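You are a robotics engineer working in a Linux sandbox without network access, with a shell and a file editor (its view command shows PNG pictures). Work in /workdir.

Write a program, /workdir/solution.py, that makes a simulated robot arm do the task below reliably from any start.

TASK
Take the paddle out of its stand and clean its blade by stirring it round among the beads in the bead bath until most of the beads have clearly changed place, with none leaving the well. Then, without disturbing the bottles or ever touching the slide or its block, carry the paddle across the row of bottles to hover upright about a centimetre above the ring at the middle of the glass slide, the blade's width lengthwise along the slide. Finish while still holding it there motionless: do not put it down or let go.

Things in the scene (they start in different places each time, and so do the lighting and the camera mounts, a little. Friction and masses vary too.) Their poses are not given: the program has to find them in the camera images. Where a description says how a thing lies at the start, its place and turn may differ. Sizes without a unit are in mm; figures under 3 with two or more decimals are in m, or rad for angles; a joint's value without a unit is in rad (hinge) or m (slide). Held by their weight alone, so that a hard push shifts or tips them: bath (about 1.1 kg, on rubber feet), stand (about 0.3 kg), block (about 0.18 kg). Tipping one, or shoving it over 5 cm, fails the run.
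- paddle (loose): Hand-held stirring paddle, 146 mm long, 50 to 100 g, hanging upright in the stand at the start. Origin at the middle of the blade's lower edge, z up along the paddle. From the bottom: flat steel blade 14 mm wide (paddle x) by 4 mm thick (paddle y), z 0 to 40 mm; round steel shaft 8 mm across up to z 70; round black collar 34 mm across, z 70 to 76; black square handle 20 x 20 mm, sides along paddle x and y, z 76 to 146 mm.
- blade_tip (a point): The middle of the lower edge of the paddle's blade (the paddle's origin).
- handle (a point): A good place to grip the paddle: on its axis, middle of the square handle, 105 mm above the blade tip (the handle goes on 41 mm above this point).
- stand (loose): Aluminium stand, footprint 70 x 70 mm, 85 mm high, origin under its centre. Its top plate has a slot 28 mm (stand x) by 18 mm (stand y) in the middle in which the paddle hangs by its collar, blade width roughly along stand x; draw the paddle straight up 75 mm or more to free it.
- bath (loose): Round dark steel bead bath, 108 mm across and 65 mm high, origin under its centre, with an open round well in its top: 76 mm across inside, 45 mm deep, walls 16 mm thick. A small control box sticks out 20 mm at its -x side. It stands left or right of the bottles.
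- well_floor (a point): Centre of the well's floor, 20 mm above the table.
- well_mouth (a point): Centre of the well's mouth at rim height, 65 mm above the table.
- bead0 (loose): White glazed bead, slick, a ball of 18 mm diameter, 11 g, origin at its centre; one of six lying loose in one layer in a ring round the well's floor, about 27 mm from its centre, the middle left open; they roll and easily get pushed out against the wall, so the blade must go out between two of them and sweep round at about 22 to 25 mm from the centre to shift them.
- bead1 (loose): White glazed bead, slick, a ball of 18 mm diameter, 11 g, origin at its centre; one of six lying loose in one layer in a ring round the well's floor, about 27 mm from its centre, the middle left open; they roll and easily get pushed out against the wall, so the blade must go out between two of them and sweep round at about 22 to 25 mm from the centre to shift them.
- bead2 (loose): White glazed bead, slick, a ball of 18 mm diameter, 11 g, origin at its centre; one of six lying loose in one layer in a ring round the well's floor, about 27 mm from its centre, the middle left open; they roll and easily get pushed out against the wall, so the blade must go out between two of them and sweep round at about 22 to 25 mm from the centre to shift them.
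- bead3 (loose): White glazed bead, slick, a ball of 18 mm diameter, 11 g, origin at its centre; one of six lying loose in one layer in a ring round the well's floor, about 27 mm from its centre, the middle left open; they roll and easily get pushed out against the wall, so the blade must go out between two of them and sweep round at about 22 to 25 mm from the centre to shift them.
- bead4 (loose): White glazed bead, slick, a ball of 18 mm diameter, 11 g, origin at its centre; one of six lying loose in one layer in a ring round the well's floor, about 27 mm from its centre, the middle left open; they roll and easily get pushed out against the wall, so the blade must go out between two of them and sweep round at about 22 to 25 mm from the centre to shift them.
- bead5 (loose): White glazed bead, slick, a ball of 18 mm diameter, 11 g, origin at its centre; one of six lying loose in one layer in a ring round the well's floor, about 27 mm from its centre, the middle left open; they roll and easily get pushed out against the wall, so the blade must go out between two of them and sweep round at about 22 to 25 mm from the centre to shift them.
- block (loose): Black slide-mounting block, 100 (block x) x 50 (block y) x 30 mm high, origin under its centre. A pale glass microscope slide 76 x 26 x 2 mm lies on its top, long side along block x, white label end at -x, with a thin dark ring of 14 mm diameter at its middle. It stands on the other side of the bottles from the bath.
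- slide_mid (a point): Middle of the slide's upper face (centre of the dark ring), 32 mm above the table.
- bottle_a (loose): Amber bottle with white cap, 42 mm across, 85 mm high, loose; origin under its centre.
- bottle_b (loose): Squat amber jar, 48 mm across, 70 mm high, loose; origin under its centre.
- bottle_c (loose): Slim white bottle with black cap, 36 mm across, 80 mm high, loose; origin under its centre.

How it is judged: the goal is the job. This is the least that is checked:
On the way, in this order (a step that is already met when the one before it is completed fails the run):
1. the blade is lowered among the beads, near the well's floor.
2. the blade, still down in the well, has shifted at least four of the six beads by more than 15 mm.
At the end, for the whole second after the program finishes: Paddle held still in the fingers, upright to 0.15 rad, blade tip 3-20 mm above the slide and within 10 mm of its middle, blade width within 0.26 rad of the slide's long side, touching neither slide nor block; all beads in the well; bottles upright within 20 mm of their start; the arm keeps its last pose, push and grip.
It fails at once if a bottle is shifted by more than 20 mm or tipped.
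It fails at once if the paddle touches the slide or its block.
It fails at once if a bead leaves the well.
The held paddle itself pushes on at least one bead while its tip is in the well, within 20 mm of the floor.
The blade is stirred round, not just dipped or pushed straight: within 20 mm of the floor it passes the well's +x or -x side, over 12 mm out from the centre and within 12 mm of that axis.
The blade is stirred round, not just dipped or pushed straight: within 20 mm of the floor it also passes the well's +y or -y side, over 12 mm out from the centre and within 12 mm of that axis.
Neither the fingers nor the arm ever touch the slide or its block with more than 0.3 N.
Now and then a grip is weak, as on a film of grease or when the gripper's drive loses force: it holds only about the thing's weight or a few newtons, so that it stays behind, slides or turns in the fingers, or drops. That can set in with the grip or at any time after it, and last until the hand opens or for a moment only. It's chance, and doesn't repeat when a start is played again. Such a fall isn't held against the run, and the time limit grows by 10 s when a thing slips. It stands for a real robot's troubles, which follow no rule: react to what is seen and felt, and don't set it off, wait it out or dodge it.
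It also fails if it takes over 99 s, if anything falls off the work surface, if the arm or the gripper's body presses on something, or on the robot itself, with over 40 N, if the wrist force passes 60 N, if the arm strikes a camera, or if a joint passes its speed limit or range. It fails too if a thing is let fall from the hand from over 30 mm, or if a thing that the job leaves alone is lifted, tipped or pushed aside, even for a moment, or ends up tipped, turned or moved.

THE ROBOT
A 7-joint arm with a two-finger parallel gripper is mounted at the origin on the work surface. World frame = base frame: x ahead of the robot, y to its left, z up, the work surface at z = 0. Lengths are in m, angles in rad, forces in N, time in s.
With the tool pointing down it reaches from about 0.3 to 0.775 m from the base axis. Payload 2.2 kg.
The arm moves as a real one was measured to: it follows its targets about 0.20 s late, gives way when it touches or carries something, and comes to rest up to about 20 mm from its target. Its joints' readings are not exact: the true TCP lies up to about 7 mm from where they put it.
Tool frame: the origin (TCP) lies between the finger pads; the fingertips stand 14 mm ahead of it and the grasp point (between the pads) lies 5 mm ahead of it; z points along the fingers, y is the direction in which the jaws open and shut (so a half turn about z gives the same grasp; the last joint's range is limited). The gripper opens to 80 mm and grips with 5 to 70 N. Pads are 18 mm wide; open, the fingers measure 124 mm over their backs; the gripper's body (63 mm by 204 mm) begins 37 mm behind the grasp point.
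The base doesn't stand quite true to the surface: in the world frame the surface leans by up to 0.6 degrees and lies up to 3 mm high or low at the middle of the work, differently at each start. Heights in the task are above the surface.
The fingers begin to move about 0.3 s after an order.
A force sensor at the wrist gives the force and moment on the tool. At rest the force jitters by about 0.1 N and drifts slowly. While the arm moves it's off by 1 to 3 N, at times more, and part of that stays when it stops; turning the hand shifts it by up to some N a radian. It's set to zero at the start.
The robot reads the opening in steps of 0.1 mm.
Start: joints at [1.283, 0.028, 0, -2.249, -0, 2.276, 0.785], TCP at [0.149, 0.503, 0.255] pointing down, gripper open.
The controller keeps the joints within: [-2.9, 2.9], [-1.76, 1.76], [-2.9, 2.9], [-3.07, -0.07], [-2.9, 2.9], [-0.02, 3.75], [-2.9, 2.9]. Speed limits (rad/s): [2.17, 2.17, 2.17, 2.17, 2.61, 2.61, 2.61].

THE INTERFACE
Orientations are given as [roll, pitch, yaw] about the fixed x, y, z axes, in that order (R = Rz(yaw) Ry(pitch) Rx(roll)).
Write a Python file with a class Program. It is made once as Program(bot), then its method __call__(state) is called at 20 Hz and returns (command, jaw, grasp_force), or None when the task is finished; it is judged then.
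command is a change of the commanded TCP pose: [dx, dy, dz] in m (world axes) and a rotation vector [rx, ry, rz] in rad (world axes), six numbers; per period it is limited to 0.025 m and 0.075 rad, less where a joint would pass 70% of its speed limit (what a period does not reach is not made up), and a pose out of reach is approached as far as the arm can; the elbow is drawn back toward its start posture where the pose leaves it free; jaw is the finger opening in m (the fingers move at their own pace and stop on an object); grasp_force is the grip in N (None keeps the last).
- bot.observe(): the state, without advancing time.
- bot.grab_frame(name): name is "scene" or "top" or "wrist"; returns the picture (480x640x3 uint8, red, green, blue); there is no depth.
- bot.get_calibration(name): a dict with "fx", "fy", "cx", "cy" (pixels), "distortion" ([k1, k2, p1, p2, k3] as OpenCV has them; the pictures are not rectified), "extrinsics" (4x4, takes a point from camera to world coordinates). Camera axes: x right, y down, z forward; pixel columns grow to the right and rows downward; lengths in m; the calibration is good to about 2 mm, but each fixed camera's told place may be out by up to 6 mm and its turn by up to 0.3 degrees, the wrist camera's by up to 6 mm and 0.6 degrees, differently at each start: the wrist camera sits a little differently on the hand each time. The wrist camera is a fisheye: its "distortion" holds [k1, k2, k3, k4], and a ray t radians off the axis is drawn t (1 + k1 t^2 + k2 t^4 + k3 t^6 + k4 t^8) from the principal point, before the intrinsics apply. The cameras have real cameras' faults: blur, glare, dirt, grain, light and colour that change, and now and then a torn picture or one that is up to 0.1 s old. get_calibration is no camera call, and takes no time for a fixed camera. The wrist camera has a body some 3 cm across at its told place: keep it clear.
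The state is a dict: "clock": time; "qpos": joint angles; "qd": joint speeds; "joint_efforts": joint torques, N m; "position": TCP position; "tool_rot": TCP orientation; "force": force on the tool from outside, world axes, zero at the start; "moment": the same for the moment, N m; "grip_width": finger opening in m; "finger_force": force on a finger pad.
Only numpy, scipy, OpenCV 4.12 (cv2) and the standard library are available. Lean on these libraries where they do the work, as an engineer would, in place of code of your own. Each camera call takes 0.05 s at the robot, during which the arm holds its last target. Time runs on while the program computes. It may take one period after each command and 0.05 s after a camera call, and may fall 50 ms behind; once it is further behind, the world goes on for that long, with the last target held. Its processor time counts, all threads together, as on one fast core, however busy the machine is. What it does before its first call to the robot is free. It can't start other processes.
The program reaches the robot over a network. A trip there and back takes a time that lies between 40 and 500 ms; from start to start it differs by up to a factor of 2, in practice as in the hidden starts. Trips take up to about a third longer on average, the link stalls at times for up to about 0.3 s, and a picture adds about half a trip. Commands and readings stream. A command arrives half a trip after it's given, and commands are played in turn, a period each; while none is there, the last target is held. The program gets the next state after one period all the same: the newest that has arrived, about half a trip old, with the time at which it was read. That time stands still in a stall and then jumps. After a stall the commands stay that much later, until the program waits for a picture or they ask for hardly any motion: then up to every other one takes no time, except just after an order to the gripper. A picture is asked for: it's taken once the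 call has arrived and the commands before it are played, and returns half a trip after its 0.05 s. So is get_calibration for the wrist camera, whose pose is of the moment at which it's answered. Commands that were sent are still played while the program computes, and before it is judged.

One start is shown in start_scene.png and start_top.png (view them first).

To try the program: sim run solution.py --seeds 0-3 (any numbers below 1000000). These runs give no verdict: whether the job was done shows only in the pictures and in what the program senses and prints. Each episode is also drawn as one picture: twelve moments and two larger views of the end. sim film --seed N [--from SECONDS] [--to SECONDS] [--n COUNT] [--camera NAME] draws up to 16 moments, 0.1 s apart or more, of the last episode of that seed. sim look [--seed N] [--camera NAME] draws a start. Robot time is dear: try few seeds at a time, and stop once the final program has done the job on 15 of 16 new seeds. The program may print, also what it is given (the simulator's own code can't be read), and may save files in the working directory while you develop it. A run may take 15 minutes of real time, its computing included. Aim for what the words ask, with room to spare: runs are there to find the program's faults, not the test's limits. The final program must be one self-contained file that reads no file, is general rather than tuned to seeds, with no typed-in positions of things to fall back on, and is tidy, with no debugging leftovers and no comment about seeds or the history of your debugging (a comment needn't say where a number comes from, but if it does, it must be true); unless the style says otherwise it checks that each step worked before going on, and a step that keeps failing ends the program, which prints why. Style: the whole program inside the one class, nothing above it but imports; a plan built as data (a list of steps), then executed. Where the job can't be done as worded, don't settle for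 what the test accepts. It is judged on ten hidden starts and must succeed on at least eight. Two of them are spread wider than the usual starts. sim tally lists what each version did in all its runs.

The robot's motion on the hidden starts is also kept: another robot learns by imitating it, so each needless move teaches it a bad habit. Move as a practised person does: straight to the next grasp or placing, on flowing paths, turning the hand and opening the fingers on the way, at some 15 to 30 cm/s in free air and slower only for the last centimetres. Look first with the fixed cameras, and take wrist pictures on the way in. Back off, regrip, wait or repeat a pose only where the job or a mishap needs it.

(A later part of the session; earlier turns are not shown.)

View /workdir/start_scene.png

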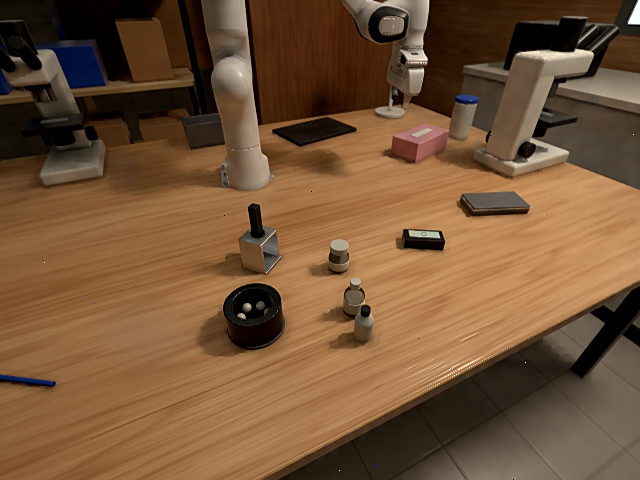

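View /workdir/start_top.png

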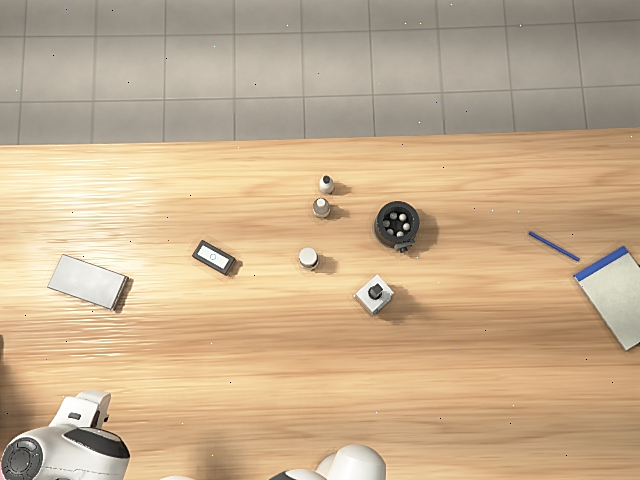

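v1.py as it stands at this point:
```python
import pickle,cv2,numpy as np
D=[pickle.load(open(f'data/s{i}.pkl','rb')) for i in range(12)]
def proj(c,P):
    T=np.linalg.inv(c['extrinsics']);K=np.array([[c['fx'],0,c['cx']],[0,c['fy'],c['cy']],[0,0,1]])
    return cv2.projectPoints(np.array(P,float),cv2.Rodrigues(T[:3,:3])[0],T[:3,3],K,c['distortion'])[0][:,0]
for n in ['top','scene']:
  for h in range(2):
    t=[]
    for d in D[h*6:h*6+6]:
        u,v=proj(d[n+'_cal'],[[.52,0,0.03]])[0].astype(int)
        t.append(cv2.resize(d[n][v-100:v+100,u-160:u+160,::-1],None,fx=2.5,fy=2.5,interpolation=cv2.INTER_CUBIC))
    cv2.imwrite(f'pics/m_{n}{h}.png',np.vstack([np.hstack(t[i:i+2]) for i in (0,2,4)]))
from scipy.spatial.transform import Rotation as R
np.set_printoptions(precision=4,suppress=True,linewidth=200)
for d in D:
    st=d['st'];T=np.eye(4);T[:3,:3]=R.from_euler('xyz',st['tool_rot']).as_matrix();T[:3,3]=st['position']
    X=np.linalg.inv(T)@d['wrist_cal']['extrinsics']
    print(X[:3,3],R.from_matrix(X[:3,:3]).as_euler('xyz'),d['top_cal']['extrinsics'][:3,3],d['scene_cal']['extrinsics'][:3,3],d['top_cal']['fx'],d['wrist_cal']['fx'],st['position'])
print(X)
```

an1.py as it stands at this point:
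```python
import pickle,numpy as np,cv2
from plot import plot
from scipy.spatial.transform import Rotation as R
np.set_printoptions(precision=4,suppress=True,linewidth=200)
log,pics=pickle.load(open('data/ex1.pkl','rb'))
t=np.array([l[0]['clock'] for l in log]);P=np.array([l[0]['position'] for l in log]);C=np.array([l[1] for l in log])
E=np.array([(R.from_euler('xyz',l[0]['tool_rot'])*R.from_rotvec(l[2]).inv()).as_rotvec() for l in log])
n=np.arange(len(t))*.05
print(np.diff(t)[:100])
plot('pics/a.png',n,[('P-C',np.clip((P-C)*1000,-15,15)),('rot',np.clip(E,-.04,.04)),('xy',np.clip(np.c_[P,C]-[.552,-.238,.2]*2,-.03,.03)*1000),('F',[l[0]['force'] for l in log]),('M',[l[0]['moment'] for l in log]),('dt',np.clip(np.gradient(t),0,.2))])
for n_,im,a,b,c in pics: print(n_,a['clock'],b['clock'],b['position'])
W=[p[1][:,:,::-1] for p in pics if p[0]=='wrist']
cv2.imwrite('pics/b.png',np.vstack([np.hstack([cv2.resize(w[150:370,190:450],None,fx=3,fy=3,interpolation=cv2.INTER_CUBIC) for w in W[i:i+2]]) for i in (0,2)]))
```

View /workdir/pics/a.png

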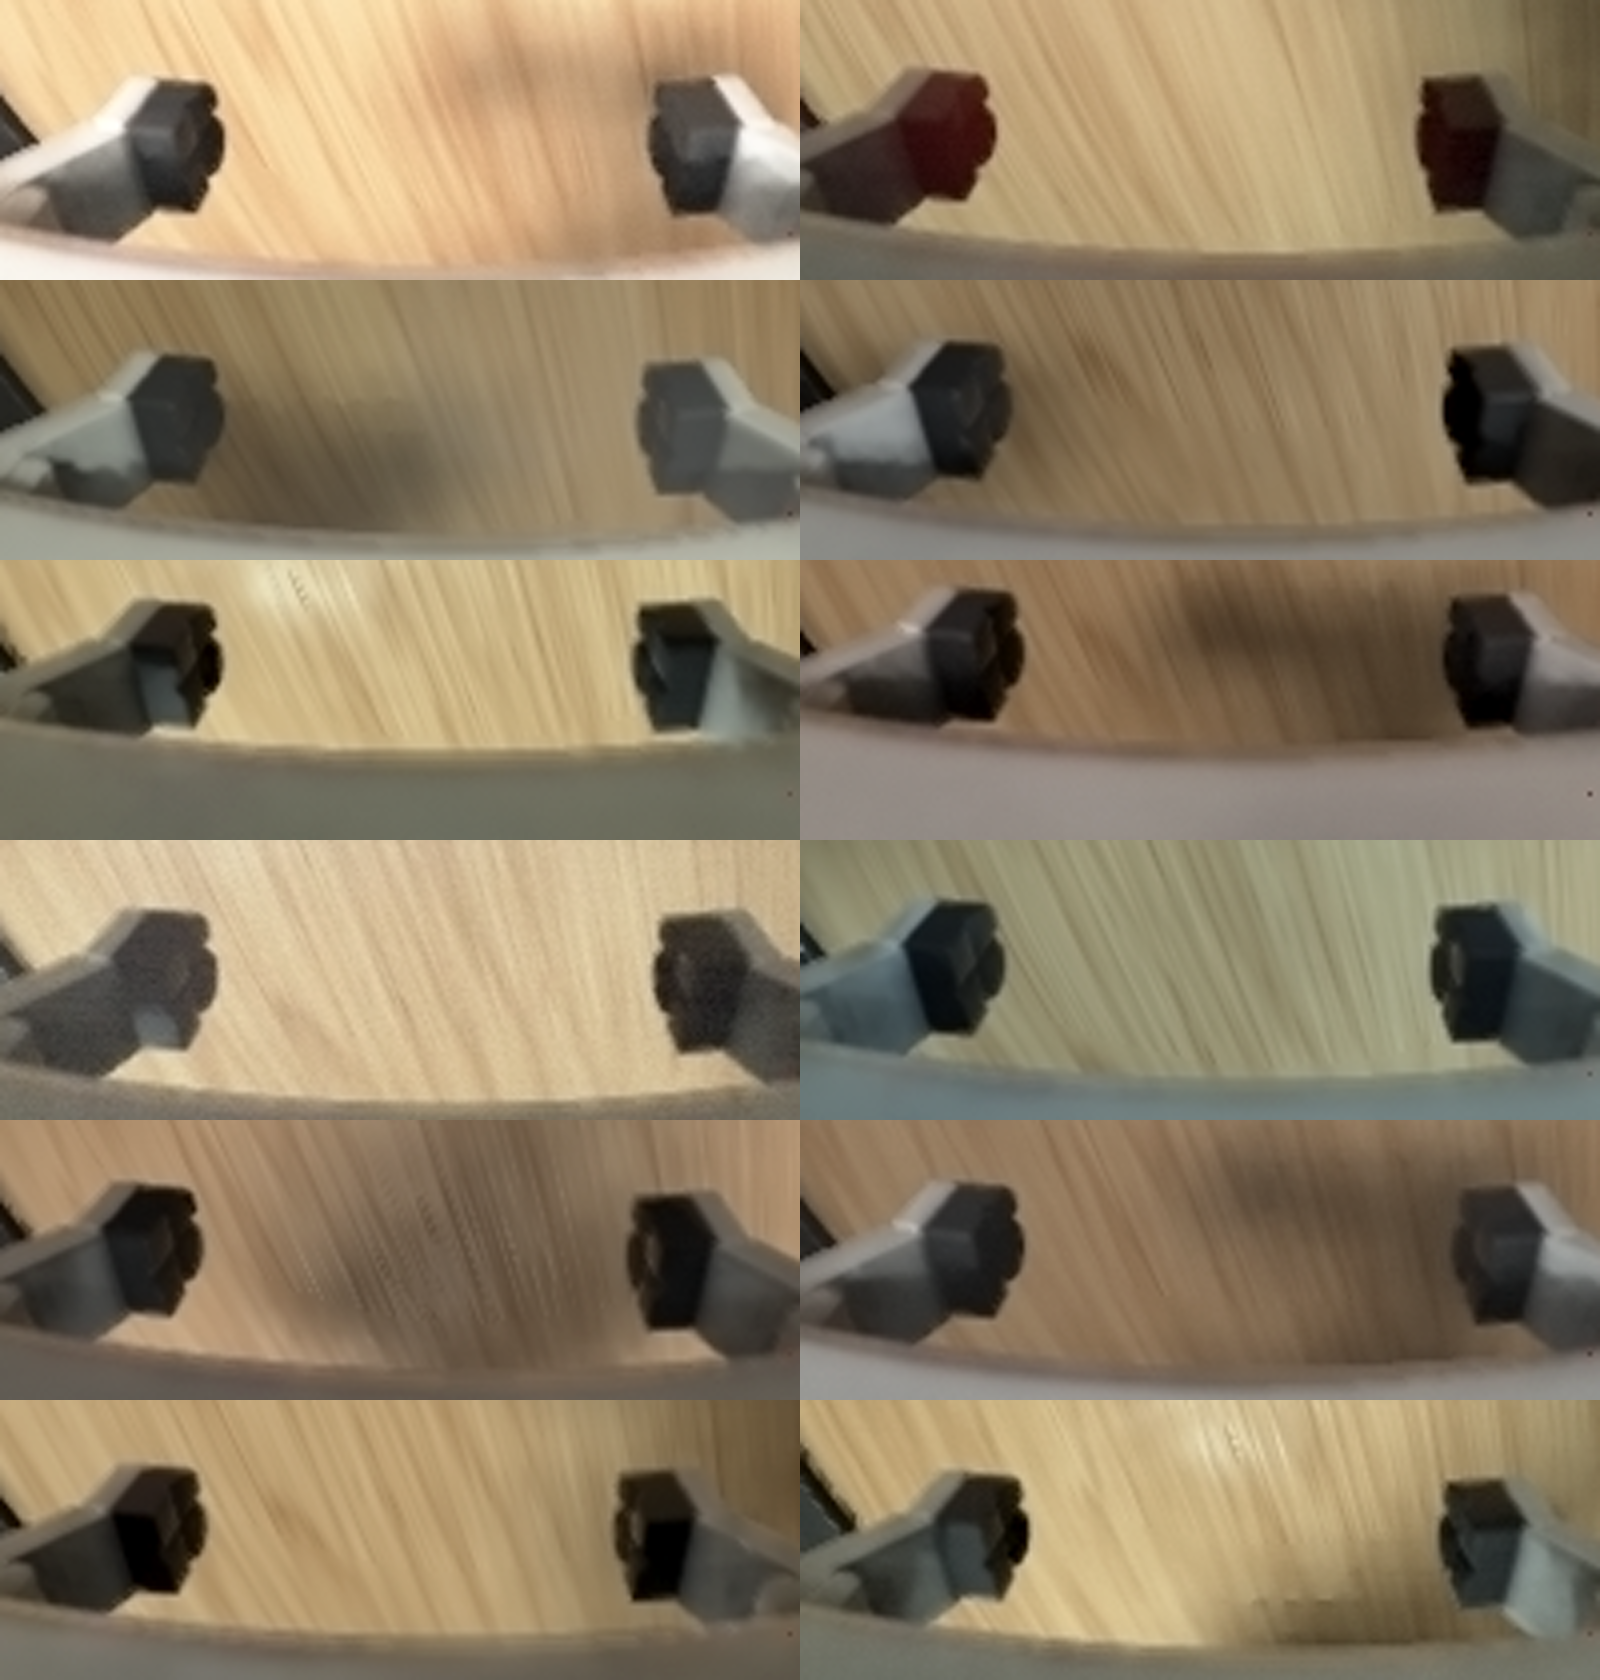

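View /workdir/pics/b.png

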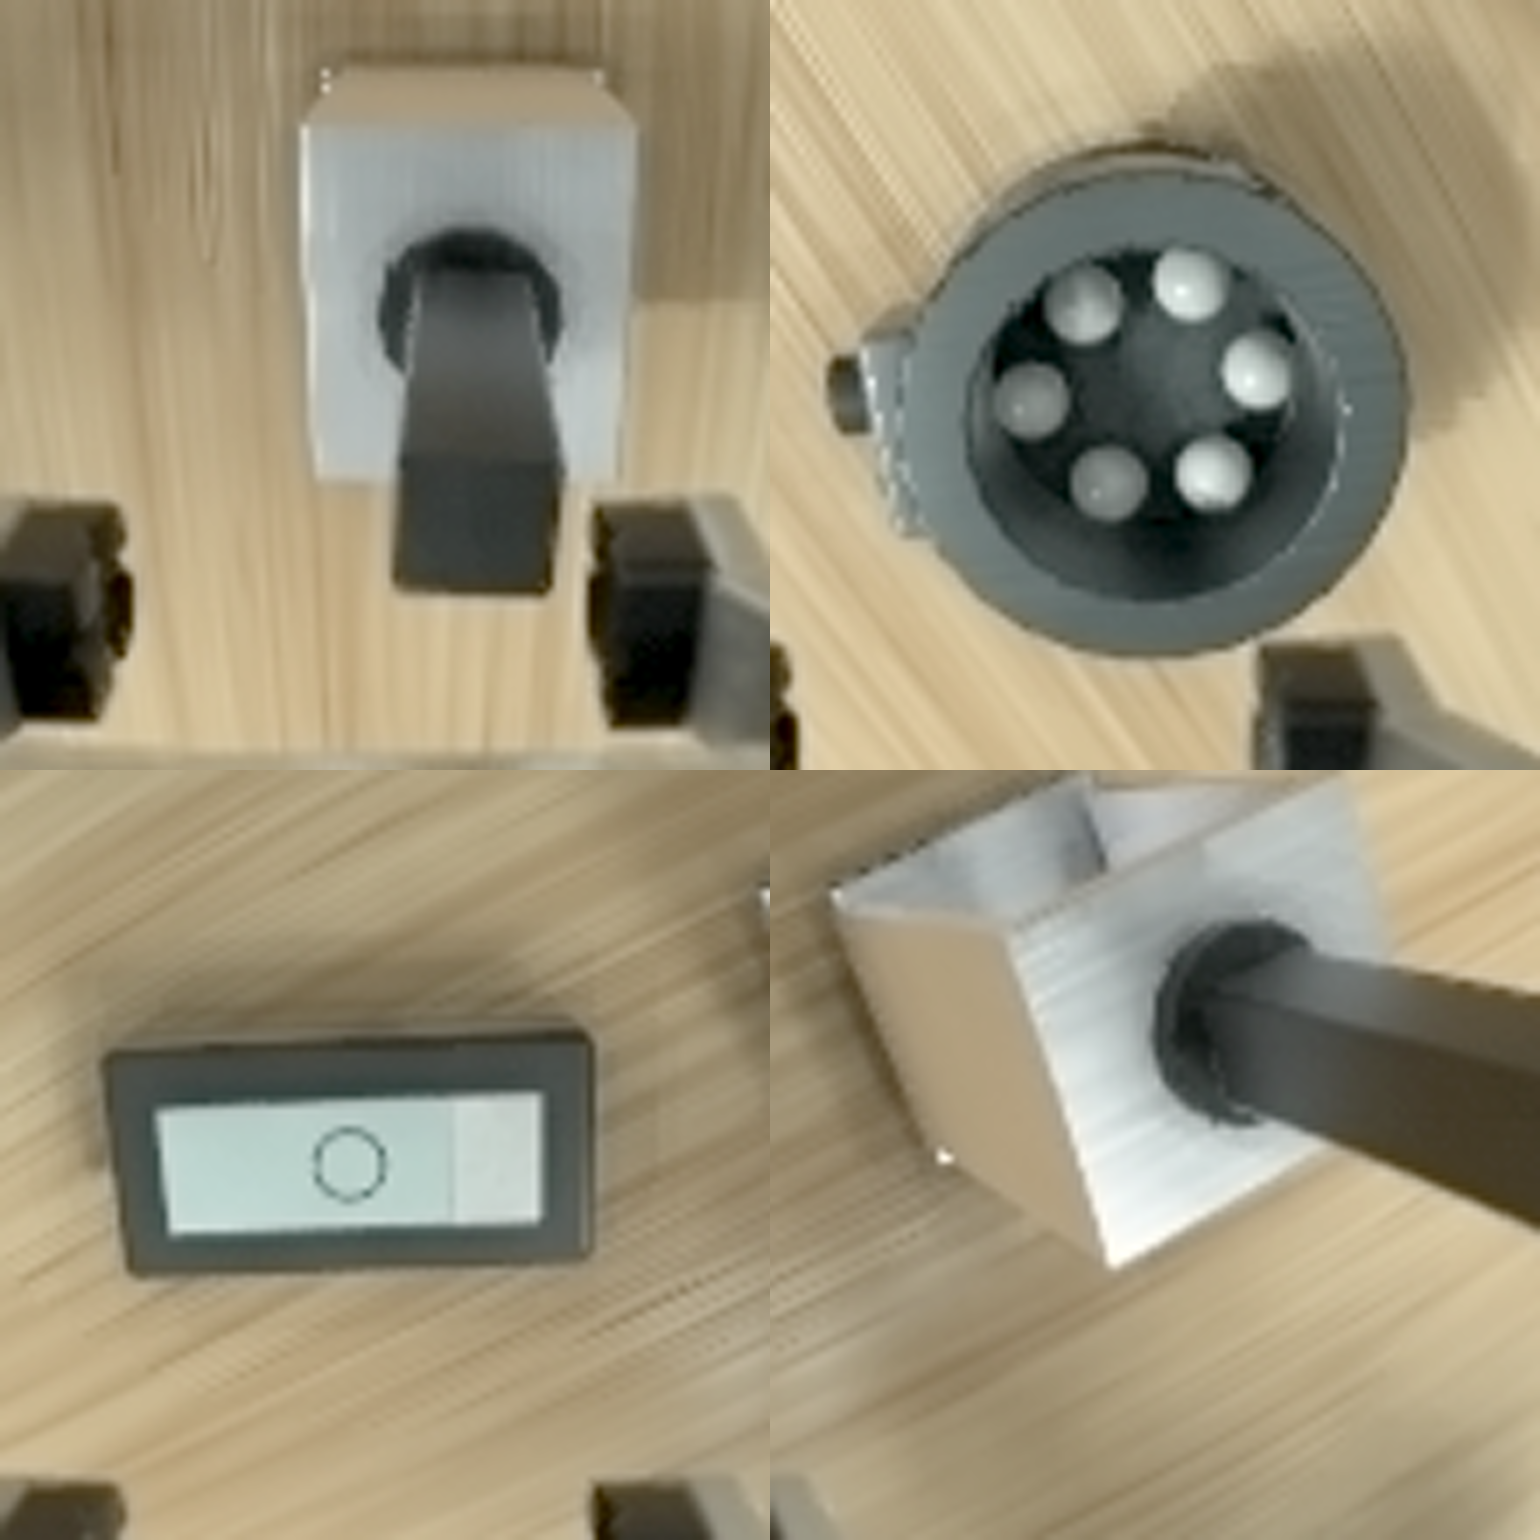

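```bash
cd /workdir; cat > p_head.py <<'E'
import copy
from types import SimpleNamespace

import cv2
import numpy as np
from scipy.linalg import block_diag
from scipy.spatial.transform import Rotation


class Program:
E
cat > p_vis.py <<'E'
    # ------------------------------------------------------------------ geometry

    @staticmethod
    def pose(position=(0, 0, 0), rotvec=(0, 0, 0)):
        pose = np.eye(4)
        pose[:3, :3] = cv2.Rodrigues(np.array(rotvec, float))[0]
        pose[:3, 3] = position
        return pose

    @staticmethod
    def twist(pose):
        return np.r_[pose[:3, 3], Rotation.from_matrix(pose[:3, :3]).as_rotvec()]

    @classmethod
    def shifted(cls, pose, change):
        """The pose moved by [dx, dy, dz, rx, ry, rz] in world axes."""
        moved = cls.pose(pose[:3, 3] + change[:3], change[3:])
        moved[:3, :3] = moved[:3, :3] @ pose[:3, :3]
        return moved

    @staticmethod
    def change(start, end):
        """The inverse of shifted: what takes start to end."""
        turn = Rotation.from_matrix(end[:3, :3] @ start[:3, :3].T)
        return np.r_[end[:3, 3] - start[:3, 3], turn.as_rotvec()]

    @staticmethod
    def adjoint(pose):
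        rot = pose[:3, :3]
        result = np.zeros((6, 6))
        result[:3, :3] = result[3:, 3:] = rot
        result[:3, 3:] = np.cross(pose[:3, 3], rot.T).T
        return result

    @staticmethod
    def heading(pose):
        return np.arctan2(pose[1, 0], pose[0, 0])

    @classmethod
    def kinematics(cls, joints):
        """TCP pose and its Jacobian in world axes."""
        frame, axes, origins = np.eye(4), [], []
        for (a, d, sa), angle in zip(cls.LINKS, joints):
            ca, c, s = 1 - abs(sa), np.cos(angle), np.sin(angle)
            frame = frame @ [[c, -s, 0, a], [s * ca, c * ca, -sa, -sa * d],
                             [s * sa, c * sa, ca, ca * d], [0, 0, 0, 1]]
            axes.append(frame[:3, 2])
            origins.append(frame[:3, 3])
        frame = frame @ cls.pose((0, 0, cls.FLANGE + cls.HAND), (0, 0, -np.pi / 4))
        axes = np.array(axes)
        return frame, np.vstack([np.cross(axes, frame[:3, 3] - origins).T, axes.T])

    # ------------------------------------------------------------------ shapes

    @staticmethod
    def prism(size, z, edges="", shade=0, centre=(0, 0)):
        """A convex upright prism, in mm; size is a diameter or (length, width).

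        edges: which are matched in pictures, of (t)op, (s)ides and (b)ottom.
        shade: -1 if darker than what lies round it, 1 if paler, 0 if either.
        """
        if np.isscalar(size):
            angles = np.arange(32) * np.pi / 16
            corners = size / 2 * np.c_[np.cos(angles), np.sin(angles)]
        else:
            corners = np.array([[1, -1], [1, 1], [-1, 1], [-1, -1]]) * size / 2
        corners, (low, high) = (corners + centre) / 1000, np.array(z) / 1000
        sides = np.roll(corners, -1, 0) - corners
        normals = np.c_[sides[:, 1], -sides[:, 0], np.zeros(len(sides))]
        normals /= np.linalg.norm(normals, axis=1, keepdims=True)
        up, rows = np.array([0, 0, 1.0]), [np.zeros((0, 14))]
        for corner, side, normal, before in zip(corners, sides, normals, np.roll(normals, 1, 0)):
            lines = {"t": (np.r_[corner, high], np.r_[side, 0], up),
                     "s": (np.r_[corner, low], up * (high - low), before),
                     "b": (np.r_[corner, low], np.r_[side, 0], -up)}
            for kind in edges:
                start, span, other = lines[kind]
                length = np.linalg.norm(span)
                count = max(1, round(length / (0.005 if kind == "s" else 0.003)))
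                points = start + np.outer((np.arange(count) + 0.5) / count, span)
                traits = np.r_[span / length, normal, other, shade, "tsb".index(kind)]
                rows.append(np.c_[points, np.tile(traits, (count, 1))])
        offsets = np.r_[(normals[:, :2] * corners).sum(1), high, -low]
        return SimpleNamespace(edges=np.vstack(rows), normals=np.vstack([normals, up, -up]),
                               offsets=offsets, solid=True)

    def build_shapes(self):
        prism = self.prism
        well = prism(76, (20, 65), "t")
        well.solid = False
        return {
            "paddle": [prism((20, 20), (76, 146), "tsb", -1), prism(34, (70, 76), "tb", -1),
                       prism(8, (40, 70), "s"), prism((14, 4), (0, 40), "sb")],
            "stand": [prism((60, 68), (81, 85), "t"), prism((70, 70), (0, 4), "t"),
                      prism((60, 4), (4, 81), "s", centre=(0, 32)),
                      prism((60, 4), (4, 81), "s", centre=(0, -32))],
            "bath": [prism(108, (8, 65), "ts", -1), well],
            "block": [prism((100, 50), (0, 30), "tsb", -1), prism((76, 26), (30, 32), "t", 1)],
        }

    def hand_shape(self, opening):
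        """The dark finger pads, and the fingers and body that can hide other things."""
        parts = [self.prism((46, 204), (-70, -32))]
        for side in (-1, 1):
            face = 500 * opening + 1
            parts += [self.prism((17, 10), (-3, 14), "tsb", -1, (0, side * (face + 5))),
                      self.prism((22, 16), (-32, 16), centre=(0, side * (face + 17)))]
        return parts

    # ------------------------------------------------------------------ estimation

    def start_estimate(self):
        """A tree of frames, each with a six-number error, under one covariance.

        The tool frame hangs on the joint readings, whose seven offsets end the state.
        """
        cameras = {name: self.bot.get_calibration(name) for name in ("top", "scene", "wrist")}
        tool = self.kinematics(self.bot.observe()["qpos"])[0]
        self.lenses = cameras
        self.map = SimpleNamespace(parent={}, pose={}, offsets=np.zeros(7),
                                   cov=np.diag(np.r_[np.zeros(6 * len(self.FRAMES)),
                                                     np.full(7, 0.003 ** 2)]))
        for name in ("top", "scene"):
            self.place(name, None, cameras[name]["extrinsics"], [0.0035] * 3 + [0.003] * 3)
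        self.place("wrist", "tool", np.linalg.inv(tool) @ cameras["wrist"]["extrinsics"],
                   [0.0035] * 3 + [0.006] * 3)
        self.place("table", None, self.pose((self.MID_REACH, 0, 0)), [0, 0, 0.002, 0.006, 0.006, 0])
        self.place("tool", None, np.eye(4), np.zeros(6))

    def span(self, name):
        first = 6 * self.FRAMES.index(name)
        return slice(first, first + 6)

    def place(self, name, parent, pose, sigma):
        """Start a frame's estimate afresh."""
        span = self.span(name)
        self.map.parent[name], self.map.pose[name] = parent, pose
        self.map.cov[span, :] = self.map.cov[:, span] = 0
        self.map.cov[span, span] = np.diag(np.square(sigma))

    def loosen(self, name, sigma):
        self.map.cov[self.span(name), self.span(name)] += np.diag(np.square(sigma))

    def world(self, name):
        """A frame's pose in the world, and how its own twist depends on the state."""
        local, slope = self.map.pose[name], np.zeros((6, len(self.map.cov)))
        if name == "tool":
            above, jacobian = self.kinematics(self.joints + self.map.offsets)
            slope[:, -7:] = block_diag(above[:3, :3].T, above[:3, :3].T) @ jacobian
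        elif self.map.parent[name]:
            above, slope = self.world(self.map.parent[name])
            slope = self.adjoint(np.linalg.inv(local)) @ slope
        else:
            above = np.eye(4)
        slope[:, self.span(name)] += np.eye(6)
        return above @ local, slope

    def relative(self, name, frame):
        (pose, slope), (base, base_slope) = self.world(name), self.world(frame)
        pose = np.linalg.inv(base) @ pose
        return pose, slope - self.adjoint(np.linalg.inv(pose)) @ base_slope

    def reparent(self, name, parent):
        pose, slope = self.relative(name, parent)
        mix = np.eye(len(self.map.cov))
        mix[self.span(name)] = slope
        self.map.cov = mix @ self.map.cov @ mix.T
        self.map.parent[name], self.map.pose[name] = parent, pose

    def absorb(self, slope, prior, twist, posterior):
        """Kalman update from a relative pose whose covariance went from prior to posterior."""
        gain = self.map.cov @ slope.T @ np.linalg.inv(prior)
        step = gain @ twist
        self.map.cov = self.map.cov - gain @ (prior - posterior) @ gain.T
        self.map.offsets = self.map.offsets + step[-7:]
        for name, pose in self.map.pose.items():
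            error = step[self.span(name)]
            self.map.pose[name] = pose @ self.pose(error[:3], error[3:])

    # ------------------------------------------------------------------ vision

    def photograph(self, camera):
        image = self.bot.grab_frame(camera)
        state = self.bot.observe()
        self.joints = state["qpos"]
        tool, jacobian = self.kinematics(self.joints)
        self.place("tool", None, np.eye(4), [0.0006] * 3 + [0.0015] * 3)
        smear = 0.06 * block_diag(tool[:3, :3].T, tool[:3, :3].T) @ jacobian @ state["qd"]
        self.map.cov[self.span("tool"), self.span("tool")] += np.outer(smear, smear)
        self.shapes["tool"] = self.hand_shape(state["grip_width"])
        return SimpleNamespace(camera=camera, image=image)

    def project(self, camera, pose, points):
        """Pixels of points given in a frame whose pose in the camera is known."""
        lens = self.lenses[camera]
        seen = points @ pose[:3, :3].T + pose[:3, 3]
        off_axis = np.hypot(seen[..., 0], seen[..., 1]) + 1e-12
        if camera == "wrist":
            radius, terms = np.arctan2(off_axis, seen[..., 2]), lens["distortion"][:4]
        else:
            radius, terms = off_axis / seen[..., 2], np.asarray(lens["distortion"])[[0, 1, 4]]
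        radius = radius * np.polyval(np.r_[terms[::-1], 1], radius ** 2)
        return (seen[..., :2] * (radius / off_axis)[..., None] * [lens["fx"], lens["fy"]]
                + [lens["cx"], lens["cy"]])

    @staticmethod
    def sample(image, pixels):
        return cv2.remap(image, pixels.astype(np.float32), None, cv2.INTER_LINEAR,
                         borderMode=cv2.BORDER_REPLICATE)

    def hidden(self, points, eye, frame, names):
        """Which points in a frame have a part of the named things between them and the eye."""
        result = np.zeros(len(points), bool)
        for name in names:
            pose = self.relative(frame, name)[0]
            ends = np.vstack([points, eye]) @ pose[:3, :3].T + pose[:3, 3]
            margin = -0.0004 if name == frame else 0.002
            for part in self.shapes[name]:
                if part.solid:
                    depth = ends @ part.normals.T - part.offsets - margin
                    near, far = depth[:-1], depth[-1]
                    crossing = near / (near - far + 1e-12)
                    enter = np.where(near > far, crossing, 0).max(1)
                    leave = np.where(near > far, 1, crossing).min(1)
                    result |= np.maximum(enter, 0) < np.minimum(leave, 1)
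        return result

    def outline(self, name, camera, pose):
        """Points on a thing's visible edges, with their pixel normals and shades."""
        edges = np.vstack([part.edges for part in self.shapes[name]])
        eye = np.linalg.inv(pose)[:3, 3]
        sight = eye - edges[:, :3]
        sight /= np.linalg.norm(sight, axis=1, keepdims=True)
        side, other = (edges[:, 6:9] * sight).sum(1), (edges[:, 9:12] * sight).sum(1)
        kind, dark = edges[:, 13], edges[:, 12] < 0
        # A glossy face seen at a grazing angle mirrors the table and passes for background.
        grazing = 0.25 * (name != "tool")
        top = np.where(dark, (other > 0) != (side > grazing), other > 0)
        upright = (side * other < 0) & (np.abs(sight[:, 2]) < 0.95)
        bottom = (side > grazing) != (other > 0)
        edges = edges[np.choose(kind.astype(int), [top, upright, bottom])]
        covers = {name, "tool"} | ({"paddle"} & set(self.map.pose))
        if name == "paddle" and self.map.parent[name] == "stand":
            covers.add("stand")
        if name == "tool":
            covers = {name}
        edges = edges[~self.hidden(edges[:, :3], eye, name, covers)]
        points = edges[:, :3]
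        outward = edges[:, 6:9] + edges[:, 9:12] * (edges[:, 13:] == 1)
        pixels, along, out = self.project(
            camera, pose, np.array([points, points + 1e-4 * edges[:, 3:6], points + 1e-4 * outward]))
        normals = (along - pixels)[:, ::-1] * [1, -1]
        normals *= np.sign((normals * (out - pixels)).sum(1, keepdims=True))
        normals /= np.linalg.norm(normals, axis=1, keepdims=True) + 1e-12
        inside = ((pixels > 5) & (pixels < [634, 474])).all(1)
        return points[inside], normals[inside], edges[inside, 12]

    def pixel_slopes(self, camera, pose, points):
        """Pixels of the points, and their derivatives by the thing's twist."""
        step = 1e-5
        moved = ([points] + [points + step * axis for axis in np.eye(3)]
                 + [points + step * np.cross(axis, points) for axis in np.eye(3)])
        pixels = self.project(camera, pose, np.array(moved))
        return pixels[0], (pixels[1:] - pixels[0]) / step

    @staticmethod
    def gradients(patch, blur):
        """Brightness and hue gradients (x, y, x, y), in units of the patch's own texture."""
        patch = cv2.GaussianBlur(patch, (0, 0), blur)
        grey = patch.mean(2)
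        layers = []
        for layer, floor in ((grey, 0.012 * grey.mean()),
                             ((patch[..., 0] - patch[..., 2]) / (grey + 20), 0.012)):
            dy, dx = np.gradient(layer)
            unit = 2 * np.median(np.hypot(dx, dy)[::2, ::2]) + floor / blur
            layers += [dx / unit, dy / unit]
        return cv2.merge(layers)

    def edge_strength(self, field, pixels, normals, shades):
        found = self.sample(field, pixels)
        nx, ny = normals.T.astype(np.float32)
        bright = found[..., 0] * nx + found[..., 1] * ny
        hue = found[..., 2] * nx + found[..., 3] * ny
        return np.where(shades == 0, np.hypot(bright, hue), np.maximum(-shades * bright, 0))

    def locate(self, name, view, needed=0.4):
        """Fit a thing's edges to a picture, and update the estimate if enough of them match.

        Returns the share that matched. Poses drawn from the present uncertainty
        find the thing; robust least squares then refines the best of them.
        """
        start, slope = self.relative(name, view.camera)
        prior = slope @ self.map.cov @ slope.T + np.diag(np.square([0.0004] * 3 + [0.003] * 3))
        points, normals, shades = self.outline(name, view.camera, start)
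        if len(points) < 12:
            return 0.0
        pixels, slopes = self.pixel_slopes(view.camera, start, points)
        spread = np.sqrt(np.einsum("inc,ij,jnc->nc", slopes, prior, slopes).max())
        low = np.maximum(pixels.min(0) - 3 * spread - 10, 0).astype(int)
        high = (pixels.max(0) + 3 * spread + 10).astype(int)
        patch = view.image[low[1]:high[1], low[0]:high[0]].astype(np.float32)

        stiffness, twist, cloud = np.linalg.inv(prior), np.zeros(6), 1.7 * prior
        few = slice(None, None, 1 + len(points) // 70)
        for count, blur in ((1500, 1.8), (500, 1.3), (300, 0.8)):
            field = self.gradients(patch, blur)
            tries = twist + self.random.standard_normal((count, 6)) @ np.linalg.cholesky(cloud).T
            tries[0] = twist
            moved = pixels[few] - low + np.tensordot(tries, slopes[:, few], 1)
            strength = self.edge_strength(field, moved, normals[few], shades[few])
            score = ((strength / (strength + 3)).mean(1)
                     - 0.002 * ((tries @ stiffness) * tries).sum(1))
            best = tries[np.argsort(-score)[:15]]
            twist, cloud = best[0], 0.6 * np.cov(best.T) + 0.002 * prior

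        fit, stiffness = np.r_[twist, 0], block_diag(stiffness, 1 / 0.25 ** 2)
        for reach in (2.5, 2.0, 1.5, 1.5):
            pose = start @ self.pose(fit[:3], fit[3:6])
            if reach > 2:
                points, normals, shades = self.outline(name, view.camera, pose)
                if len(points) < 12:
                    return 0.0
            pixels, slopes = self.pixel_slopes(view.camera, pose, points)
            # The seventh unknown is how far blur makes pale areas bleed into dark ones.
            rows = np.c_[np.einsum("inc,nc->ni", slopes, normals), shades]
            steps = np.arange(-reach, reach + 0.1, 0.25)
            probes = pixels - low + (steps[:, None] + shades * fit[6])[..., None] * normals
            strength = self.edge_strength(field, probes, normals, shades)
            peak = strength.argmax(0)
            crest = np.maximum(strength - 0.75 * strength.max(0), 0) + 1e-9
            miss = steps @ crest / crest.sum(0)
            height = strength.max(0) * (peak > 0) * (peak < len(steps) - 1)
            trust = height ** 2 / (height ** 2 + 2.0) / (1 + (miss / (0.4 * reach)) ** 2)
            weighted = rows.T * trust / 0.7 ** 2
            posterior = np.linalg.inv(weighted @ rows + stiffness)
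            fit = fit + posterior @ (weighted @ miss - stiffness @ fit)
        if trust.mean() >= needed:
            self.absorb(slope, prior, fit[:6], posterior[:6, :6])
        return trust.mean()

    def candidates(self, view, pattern, height, radius, yaws=(0.0,)):
        """The best matches of a plan-view pattern (mm) over the arm's reach, as table poses."""
        cell = 0.003
        xs, ys = np.arange(-0.34, 0.34, cell), np.arange(-0.55, 0.55, cell)
        grid = np.stack(np.meshgrid(xs, ys, [height], indexing="ij"), -1)[:, :, 0]
        grey = cv2.GaussianBlur(cv2.cvtColor(view.image, cv2.COLOR_RGB2GRAY), (0, 0), 0.8)
        plan = self.sample(grey, self.project(view.camera, self.relative("table", view.camera)[0], grid))
        half = round(radius / cell)
        x, y = 1000 * cell * np.mgrid[-half:half + 1, -half:half + 1]
        scores = []
        for c, s in zip(np.cos(yaws), np.sin(yaws)):
            template = cv2.GaussianBlur(np.uint8(200 * pattern(c * x + s * y, c * y - s * x)), (0, 0), 0.7)
            scores.append(cv2.matchTemplate(plan, template, cv2.TM_CCOEFF_NORMED))
        scores = np.array(scores)
        for _ in range(5):
            k, i, j = np.unravel_index(scores.argmax(), scores.shape)
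            scores[:, max(i - 10, 0):i + 10, max(j - 10, 0):j + 10] = -1
            yield self.pose((xs[i + half], ys[j + half], 0), (0, 0, yaws[k]))

    def adopt(self, trials):
        """Run each trial on a copy of the estimate and keep the outcome that scores best."""
        before, outcomes = self.map, []
        for trial in trials:
            self.map = copy.deepcopy(before)
            outcomes.append((trial(), self.map))
        score, self.map = max(outcomes, key=lambda outcome: outcome[0])
        return score

E
cat > p_const.py <<'E'
    FRAMES = ("top", "scene", "wrist", "tool", "table", "stand", "bath", "block", "paddle")
    MID_REACH = 0.53
    LINKS = ((0, 0.333, 0), (0, 0, -1), (0, 0.316, 1), (0.0825, 0, 1),
             (-0.0825, 0.384, -1), (0, 0, 1), (0.088, 0, 1))
    FLANGE, HAND = 0.107, 0.0986

E
cat > t1.py <<'E'
import pickle,time,sys
exec(open('p_head.py').read()+open('p_const.py').read()+open('p_vis.py').read())
np.set_printoptions(precision=3,suppress=True,linewidth=200)
class Bot:
    def __init__(s,d): s.d=d; s.st=d['st']
    def get_calibration(s,n): return s.d[n+'_cal']
    def observe(s): return s.st
    def grab_frame(s,n): return s.d[n]
def mk(d):
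    p=Program();p.bot=Bot(d);p.random=np.random.default_rng(0);p.shapes=p.build_shapes();p.start_estimate();return p
def draw(p,v,name,half=40,f=4,also=()):
    M=p.relative(name,v.camera)[0];pts=p.outline(name,v.camera,M)[0];uv=p.project(v.camera,M,pts)
    c=((uv.min(0)+uv.max(0))/2).astype(int) if len(uv) else np.array([320,240]);c=np.clip(c,half,[640-half,480-half])
    im=cv2.resize(v.image[c[1]-half:c[1]+half,c[0]-half:c[0]+half,::-1],None,fx=f,fy=f,interpolation=cv2.INTER_CUBIC)
    for n,col in zip((name,)+tuple(also),[(0,255,0),(255,0,255),(0,0,255)]):
        M=p.relative(n,v.camera)[0];uv=p.project(v.camera,M,p.outline(n,v.camera,M)[0])
        for a in (uv-c+half+.5)*f-.5: cv2.circle(im,tuple(a.round().astype(int)),1,col,-1)
    return im
PAT={'bath':(lambda x,y:np.select([np.hypot(x,y)<16,np.hypot(x,y)<34,np.hypot(x,y)<55],[0,.45,.1],1),.06,.066,(0,)),
'block':(lambda x,y:np.select([(abs(x)<38)&(abs(y)<13),(abs(x)<50)&(abs(y)<25)],[1.1,0],.85),.03,.057,np.arange(0,np.pi,np.pi/16)),
'stand':(lambda x,y:1.*(np.hypot(x,y)>17),.1,.027,(0,))}
def survey(p,verbose=True):
    V=[p.photograph('top'),p.photograph('scene')]
    for name in('bath','block'):
        def tr(c):
            p.place(name,'table',c,[.005,.005,0,0,0,.1*(name=='block')]);q=[p.locate(name,v) for v in V];verbose and print('  ',name,np.array(q),end='');return sum(q)
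        p.adopt([lambda c=c:tr(c) for c in list(p.candidates(V[0],*PAT[name]))[:2]])
    verbose and print()
    def tr(c):
        p.place('stand','table',c,[.005,.005,0,0,0,.2]);p.place('paddle','stand',p.pose((0,0,.015)),[.002,.002,.0003,.01,.01,.06])
        q=[p.locate(n,v,.3) for n in('paddle','stand') for v in V];verbose and print('   st',np.array(q),'%.2f %.2f'%(p.heading(p.world('stand')[0]),sum(q)));return sum(q)
    cs=list(p.candidates(V[0],*PAT['stand']))
    p.adopt([lambda c=cs[0]@p.pose(rotvec=(0,0,a)):tr(c) for a in np.arange(-2,4)*np.pi/6]+[lambda:tr(cs[1])])
    return V
if __name__=='__main__':
  rows=[]
  for i in range(12):
    d=pickle.load(open(f'data/s{i}.pkl','rb'));p=mk(d);t=time.process_time();print(i)
    V=survey(p);w=p.photograph('wrist');print('  fingers',p.locate('tool',w),p.map.pose['wrist'][:3,3]*1000-[67.1,7.9,-78.3],time.process_time()-t)
    rows.append(np.hstack([draw(p,v,n,also=('paddle',)*(n=='stand'),half=44,f=3) for n in('bath','block','stand') for v in V]))
    rows[-1]=np.hstack([rows[-1],draw(p,w,'tool',half=88,f=1.5)])
  cv2.imwrite('pics/a.png',np.vstack(rows[:6]));cv2.imwrite('pics/b.png',np.vstack(rows[6:]))
E
OMP_NUM_THREADS=1 OPENBLAS_NUM_THREADS=1 python3 t1.py
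```

View /workdir/pics/a.png

```text
0
   bath [0.321 0.602]   bath [0.039 0.092]   block [0.602 0.641]   block [0.086 0.043]
   st [0.713 0.489 0.26  0.409] -1.34 1.87
   st [0.579 0.528 0.613 0.499] 0.18 2.22
   st [0.703 0.522 0.637 0.51 ] 0.19 2.37
   st [0.685 0.509 0.643 0.506] 0.19 2.34
   st [0.573 0.57  0.271 0.375] 1.78 1.79
   st [0.709 0.587 0.295 0.407] 1.80 2.00
   st [0.05  0.016 0.081 0.099] -0.00 0.25
  fingers 0.6660194349367262 [ 3.913 -2.156  0.451] 1.001347285
1
   bath [0.275 0.336]   bath [0.028 0.056]   block [0.794 0.808]   block [0.15 0.15]
   st [0.631 0.332 0.292 0.382] -1.69 1.64
   st [0.638 0.539 0.682 0.545] -0.16 2.40
   st [0.683 0.534 0.675 0.544] -0.15 2.44
   st [0.611 0.524 0.674 0.544] -0.15 2.35
   st [0.633 0.516 0.266 0.393] 1.43 1.81
   st [0.676 0.501 0.317 0.332] 1.42 1.83
   st [0.223 0.28  0.186 0.168] -0.00 0.86
  fingers 0.7281115733669322 [ 3.34   3.811 -0.588] 0.7767855300000002
2
   bath [0.449 0.605]   bath [0.116 0.145]   block [0.762 0.699]   block [0.104 0.116]
   st [0.626 0.583 0.296 0.364] -1.57 1.87
   st [0.657 0.579 0.607 0.586] -0.07 2.43
   st [0.663 0.574 0.608 0.587] -0.07 2.43
   st [0.623 0.604 0.611 0.587] -0.07 2.43
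   st [0.657 0.621 0.285 0.351] 1.47 1.91
   st [0.659 0.609 0.275 0.365] 1.50 1.91
   st [0.215 0.032 0.244 0.091] 0.00 0.58
  fingers 0.6745777255986981 [ 5.483 -0.761 -2.296] 0.7631861130000002
3
   bath [0.497 0.551]   bath [0.112 0.191]   block [0.643 0.809]   block [0.134 0.133]
   st [0.494 0.584 0.61  0.399] -0.17 2.09
   st [0.648 0.585 0.67  0.404] -0.16 2.31
   st [0.602 0.598 0.667 0.408] -0.15 2.27
   st [0.512 0.599 0.209 0.295] 0.97 1.61
   st [0.641 0.637 0.286 0.338] 1.33 1.90
   st [0.621 0.636 0.29  0.346] 1.34 1.89
   st [0.294 0.119 0.129 0.174] -0.00 0.72
  fingers 0.677859495938408 [ 0.416 -0.496  0.717] 0.7534685650000004
4
   bath [0.261 0.347]   bath [0.037 0.054]   block [0.739 0.665]   block [0.124 0.038]
   st [0.605 0.575 0.373 0.269] -1.54 1.82
   st [0.696 0.569 0.649 0.495] 0.00 2.41
   st [0.732 0.544 0.65  0.495] 0.01 2.42
   st [0.619 0.506 0.646 0.485] 0.01 2.26
   st [0.695 0.648 0.328 0.353] 1.57 2.02
   st [0.732 0.648 0.278 0.405] 1.64 2.06
   st [0.246 0.126 0.164 0.157] -0.00 0.69
  fingers 0.7084606484054767 [-0.145 -0.114 -5.765] 0.7669013900000001
5
   bath [0.428 0.732]   bath [0.205 0.672]   block [0.843 0.728]   block [0.126 0.103]
   st [0.702 0.508 0.368 0.302] -1.01 1.88
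   st [0.671 0.514 0.372 0.29 ] -0.99 1.85
   st [0.618 0.628 0.534 0.51 ] 0.58 2.29
   st [0.702 0.643 0.532 0.521] 0.58 2.40
   st [0.666 0.648 0.536 0.521] 0.59 2.37
   st [0.613 0.547 0.345 0.299] 2.12 1.80
   st [0.084 0.115 0.071 0.12 ] -0.00 0.39
  fingers 0.6888868902534662 [-2.935 -1.523 -4.55 ] 0.7592548059999995
6
   bath [0.318 0.701]   bath [0.041 0.039]   block [0.724 0.721]   block [0.738 0.74 ]
   st [0.637 0.607 0.314 0.295] -1.48 1.85
   st [0.63  0.536 0.536 0.55 ] 0.06 2.25
   st [0.695 0.545 0.537 0.552] 0.06 2.33
   st [0.633 0.599 0.555 0.551] 0.06 2.34
   st [0.623 0.701 0.293 0.348] 1.67 1.97
   st [0.693 0.683 0.3   0.331] 1.62 2.01
   st [0.187 0.068 0.149 0.135] -0.00 0.54
  fingers 0.6853911442671775 [ 0.921 -2.244  2.819] 0.7494464570000003
7
   bath [0.312 0.601]   bath [0.085 0.134]   block [0.636 0.783]   block [0.082 0.085]
   st [0.533 0.318 0.706 0.572] -0.38 2.13
   st [0.654 0.639 0.725 0.58 ] -0.37 2.60
   st [0.623 0.637 0.718 0.584] -0.37 2.56
   st [0.528 0.392 0.3   0.406] 1.18 1.63
   st [0.655 0.729 0.244 0.388] 1.21 2.02
   st [0.624 0.72  0.262 0.455] 1.23 2.06
   st [0.264 0.12  0.214 0.198] -0.00 0.80
  fingers 0.7623371012537487 [ 0.929  1.491 -0.301] 0.7647207949999997
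8
   bath [0.453 0.715]   bath [0.049 0.04 ]   block [0.709 0.642]   block [0.448 0.709]
   st [0.685 0.638 0.417 0.347] -1.44 2.09
   st [0.649 0.593 0.616 0.452] 0.13 2.31
   st [0.727 0.596 0.609 0.458] 0.13 2.39
   st [0.674 0.53  0.613 0.462] 0.13 2.28
   st [0.648 0.681 0.404 0.323] 1.68 2.06
   st [0.728 0.668 0.412 0.339] 1.70 2.15
   st [0.046 0.011 0.092 0.126] -0.00 0.27
  fingers 0.6939164634438778 [2.131 1.96  0.061] 0.7693113299999998
9
   bath [0.522 0.396]   bath [0.162 0.129]   block [0.687 0.824]   block [0.035 0.082]
   st [0.537 0.498 0.324 0.483] -0.30 1.84
   st [0.767 0.544 0.403 0.508] -0.28 2.22
   st [0.761 0.548 0.412 0.513] -0.27 2.23
   st [0.533 0.555 0.178 0.295] 0.91 1.56
   st [0.756 0.591 0.263 0.418] 1.34 2.03
   st [0.772 0.536 0.264 0.44 ] 1.35 2.01
   st [0.198 0.113 0.201 0.191] 0.00 0.70
  fingers 0.6294667361682603 [ 0.988 -2.528  0.303] 0.7748456200000007
10
   bath [0.329 0.689]   bath [0.064 0.023]   block [0.746 0.555]   block [0.113 0.121]
   st [0.603 0.295 0.295 0.3  ] -1.34 1.49
   st [0.721 0.524 0.58  0.377] -0.10 2.20
   st [0.736 0.557 0.574 0.371] -0.10 2.24
   st [0.62  0.518 0.573 0.374] -0.09 2.08
   st [0.721 0.46  0.308 0.263] 1.45 1.75
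   st [0.736 0.541 0.32  0.259] 1.47 1.86
   st [0.178 0.267 0.197 0.179] 0.00 0.82
  fingers 0.7194988348568815 [ 4.403  3.265 -3.904] 0.7574442349999995
11
   bath [0.467 0.662]   bath [0.213 0.329]   block [0.725 0.639]   block [0.072 0.098]
   st [0.69  0.493 0.275 0.582] -0.46 2.04
   st [0.722 0.505 0.287 0.571] -0.46 2.08
   st [0.695 0.514 0.278 0.516] -0.44 2.00
   st [0.686 0.488 0.265 0.369] 1.05 1.81
   st [0.721 0.529 0.268 0.368] 1.05 1.89
   st [0.698 0.561 0.261 0.362] 1.07 1.88
   st [0.085 0.042 0.137 0.163] 0.00 0.43
  fingers 0.649670028313674 [ 5.631 -1.458 -3.209] 0.7604542900000002
```

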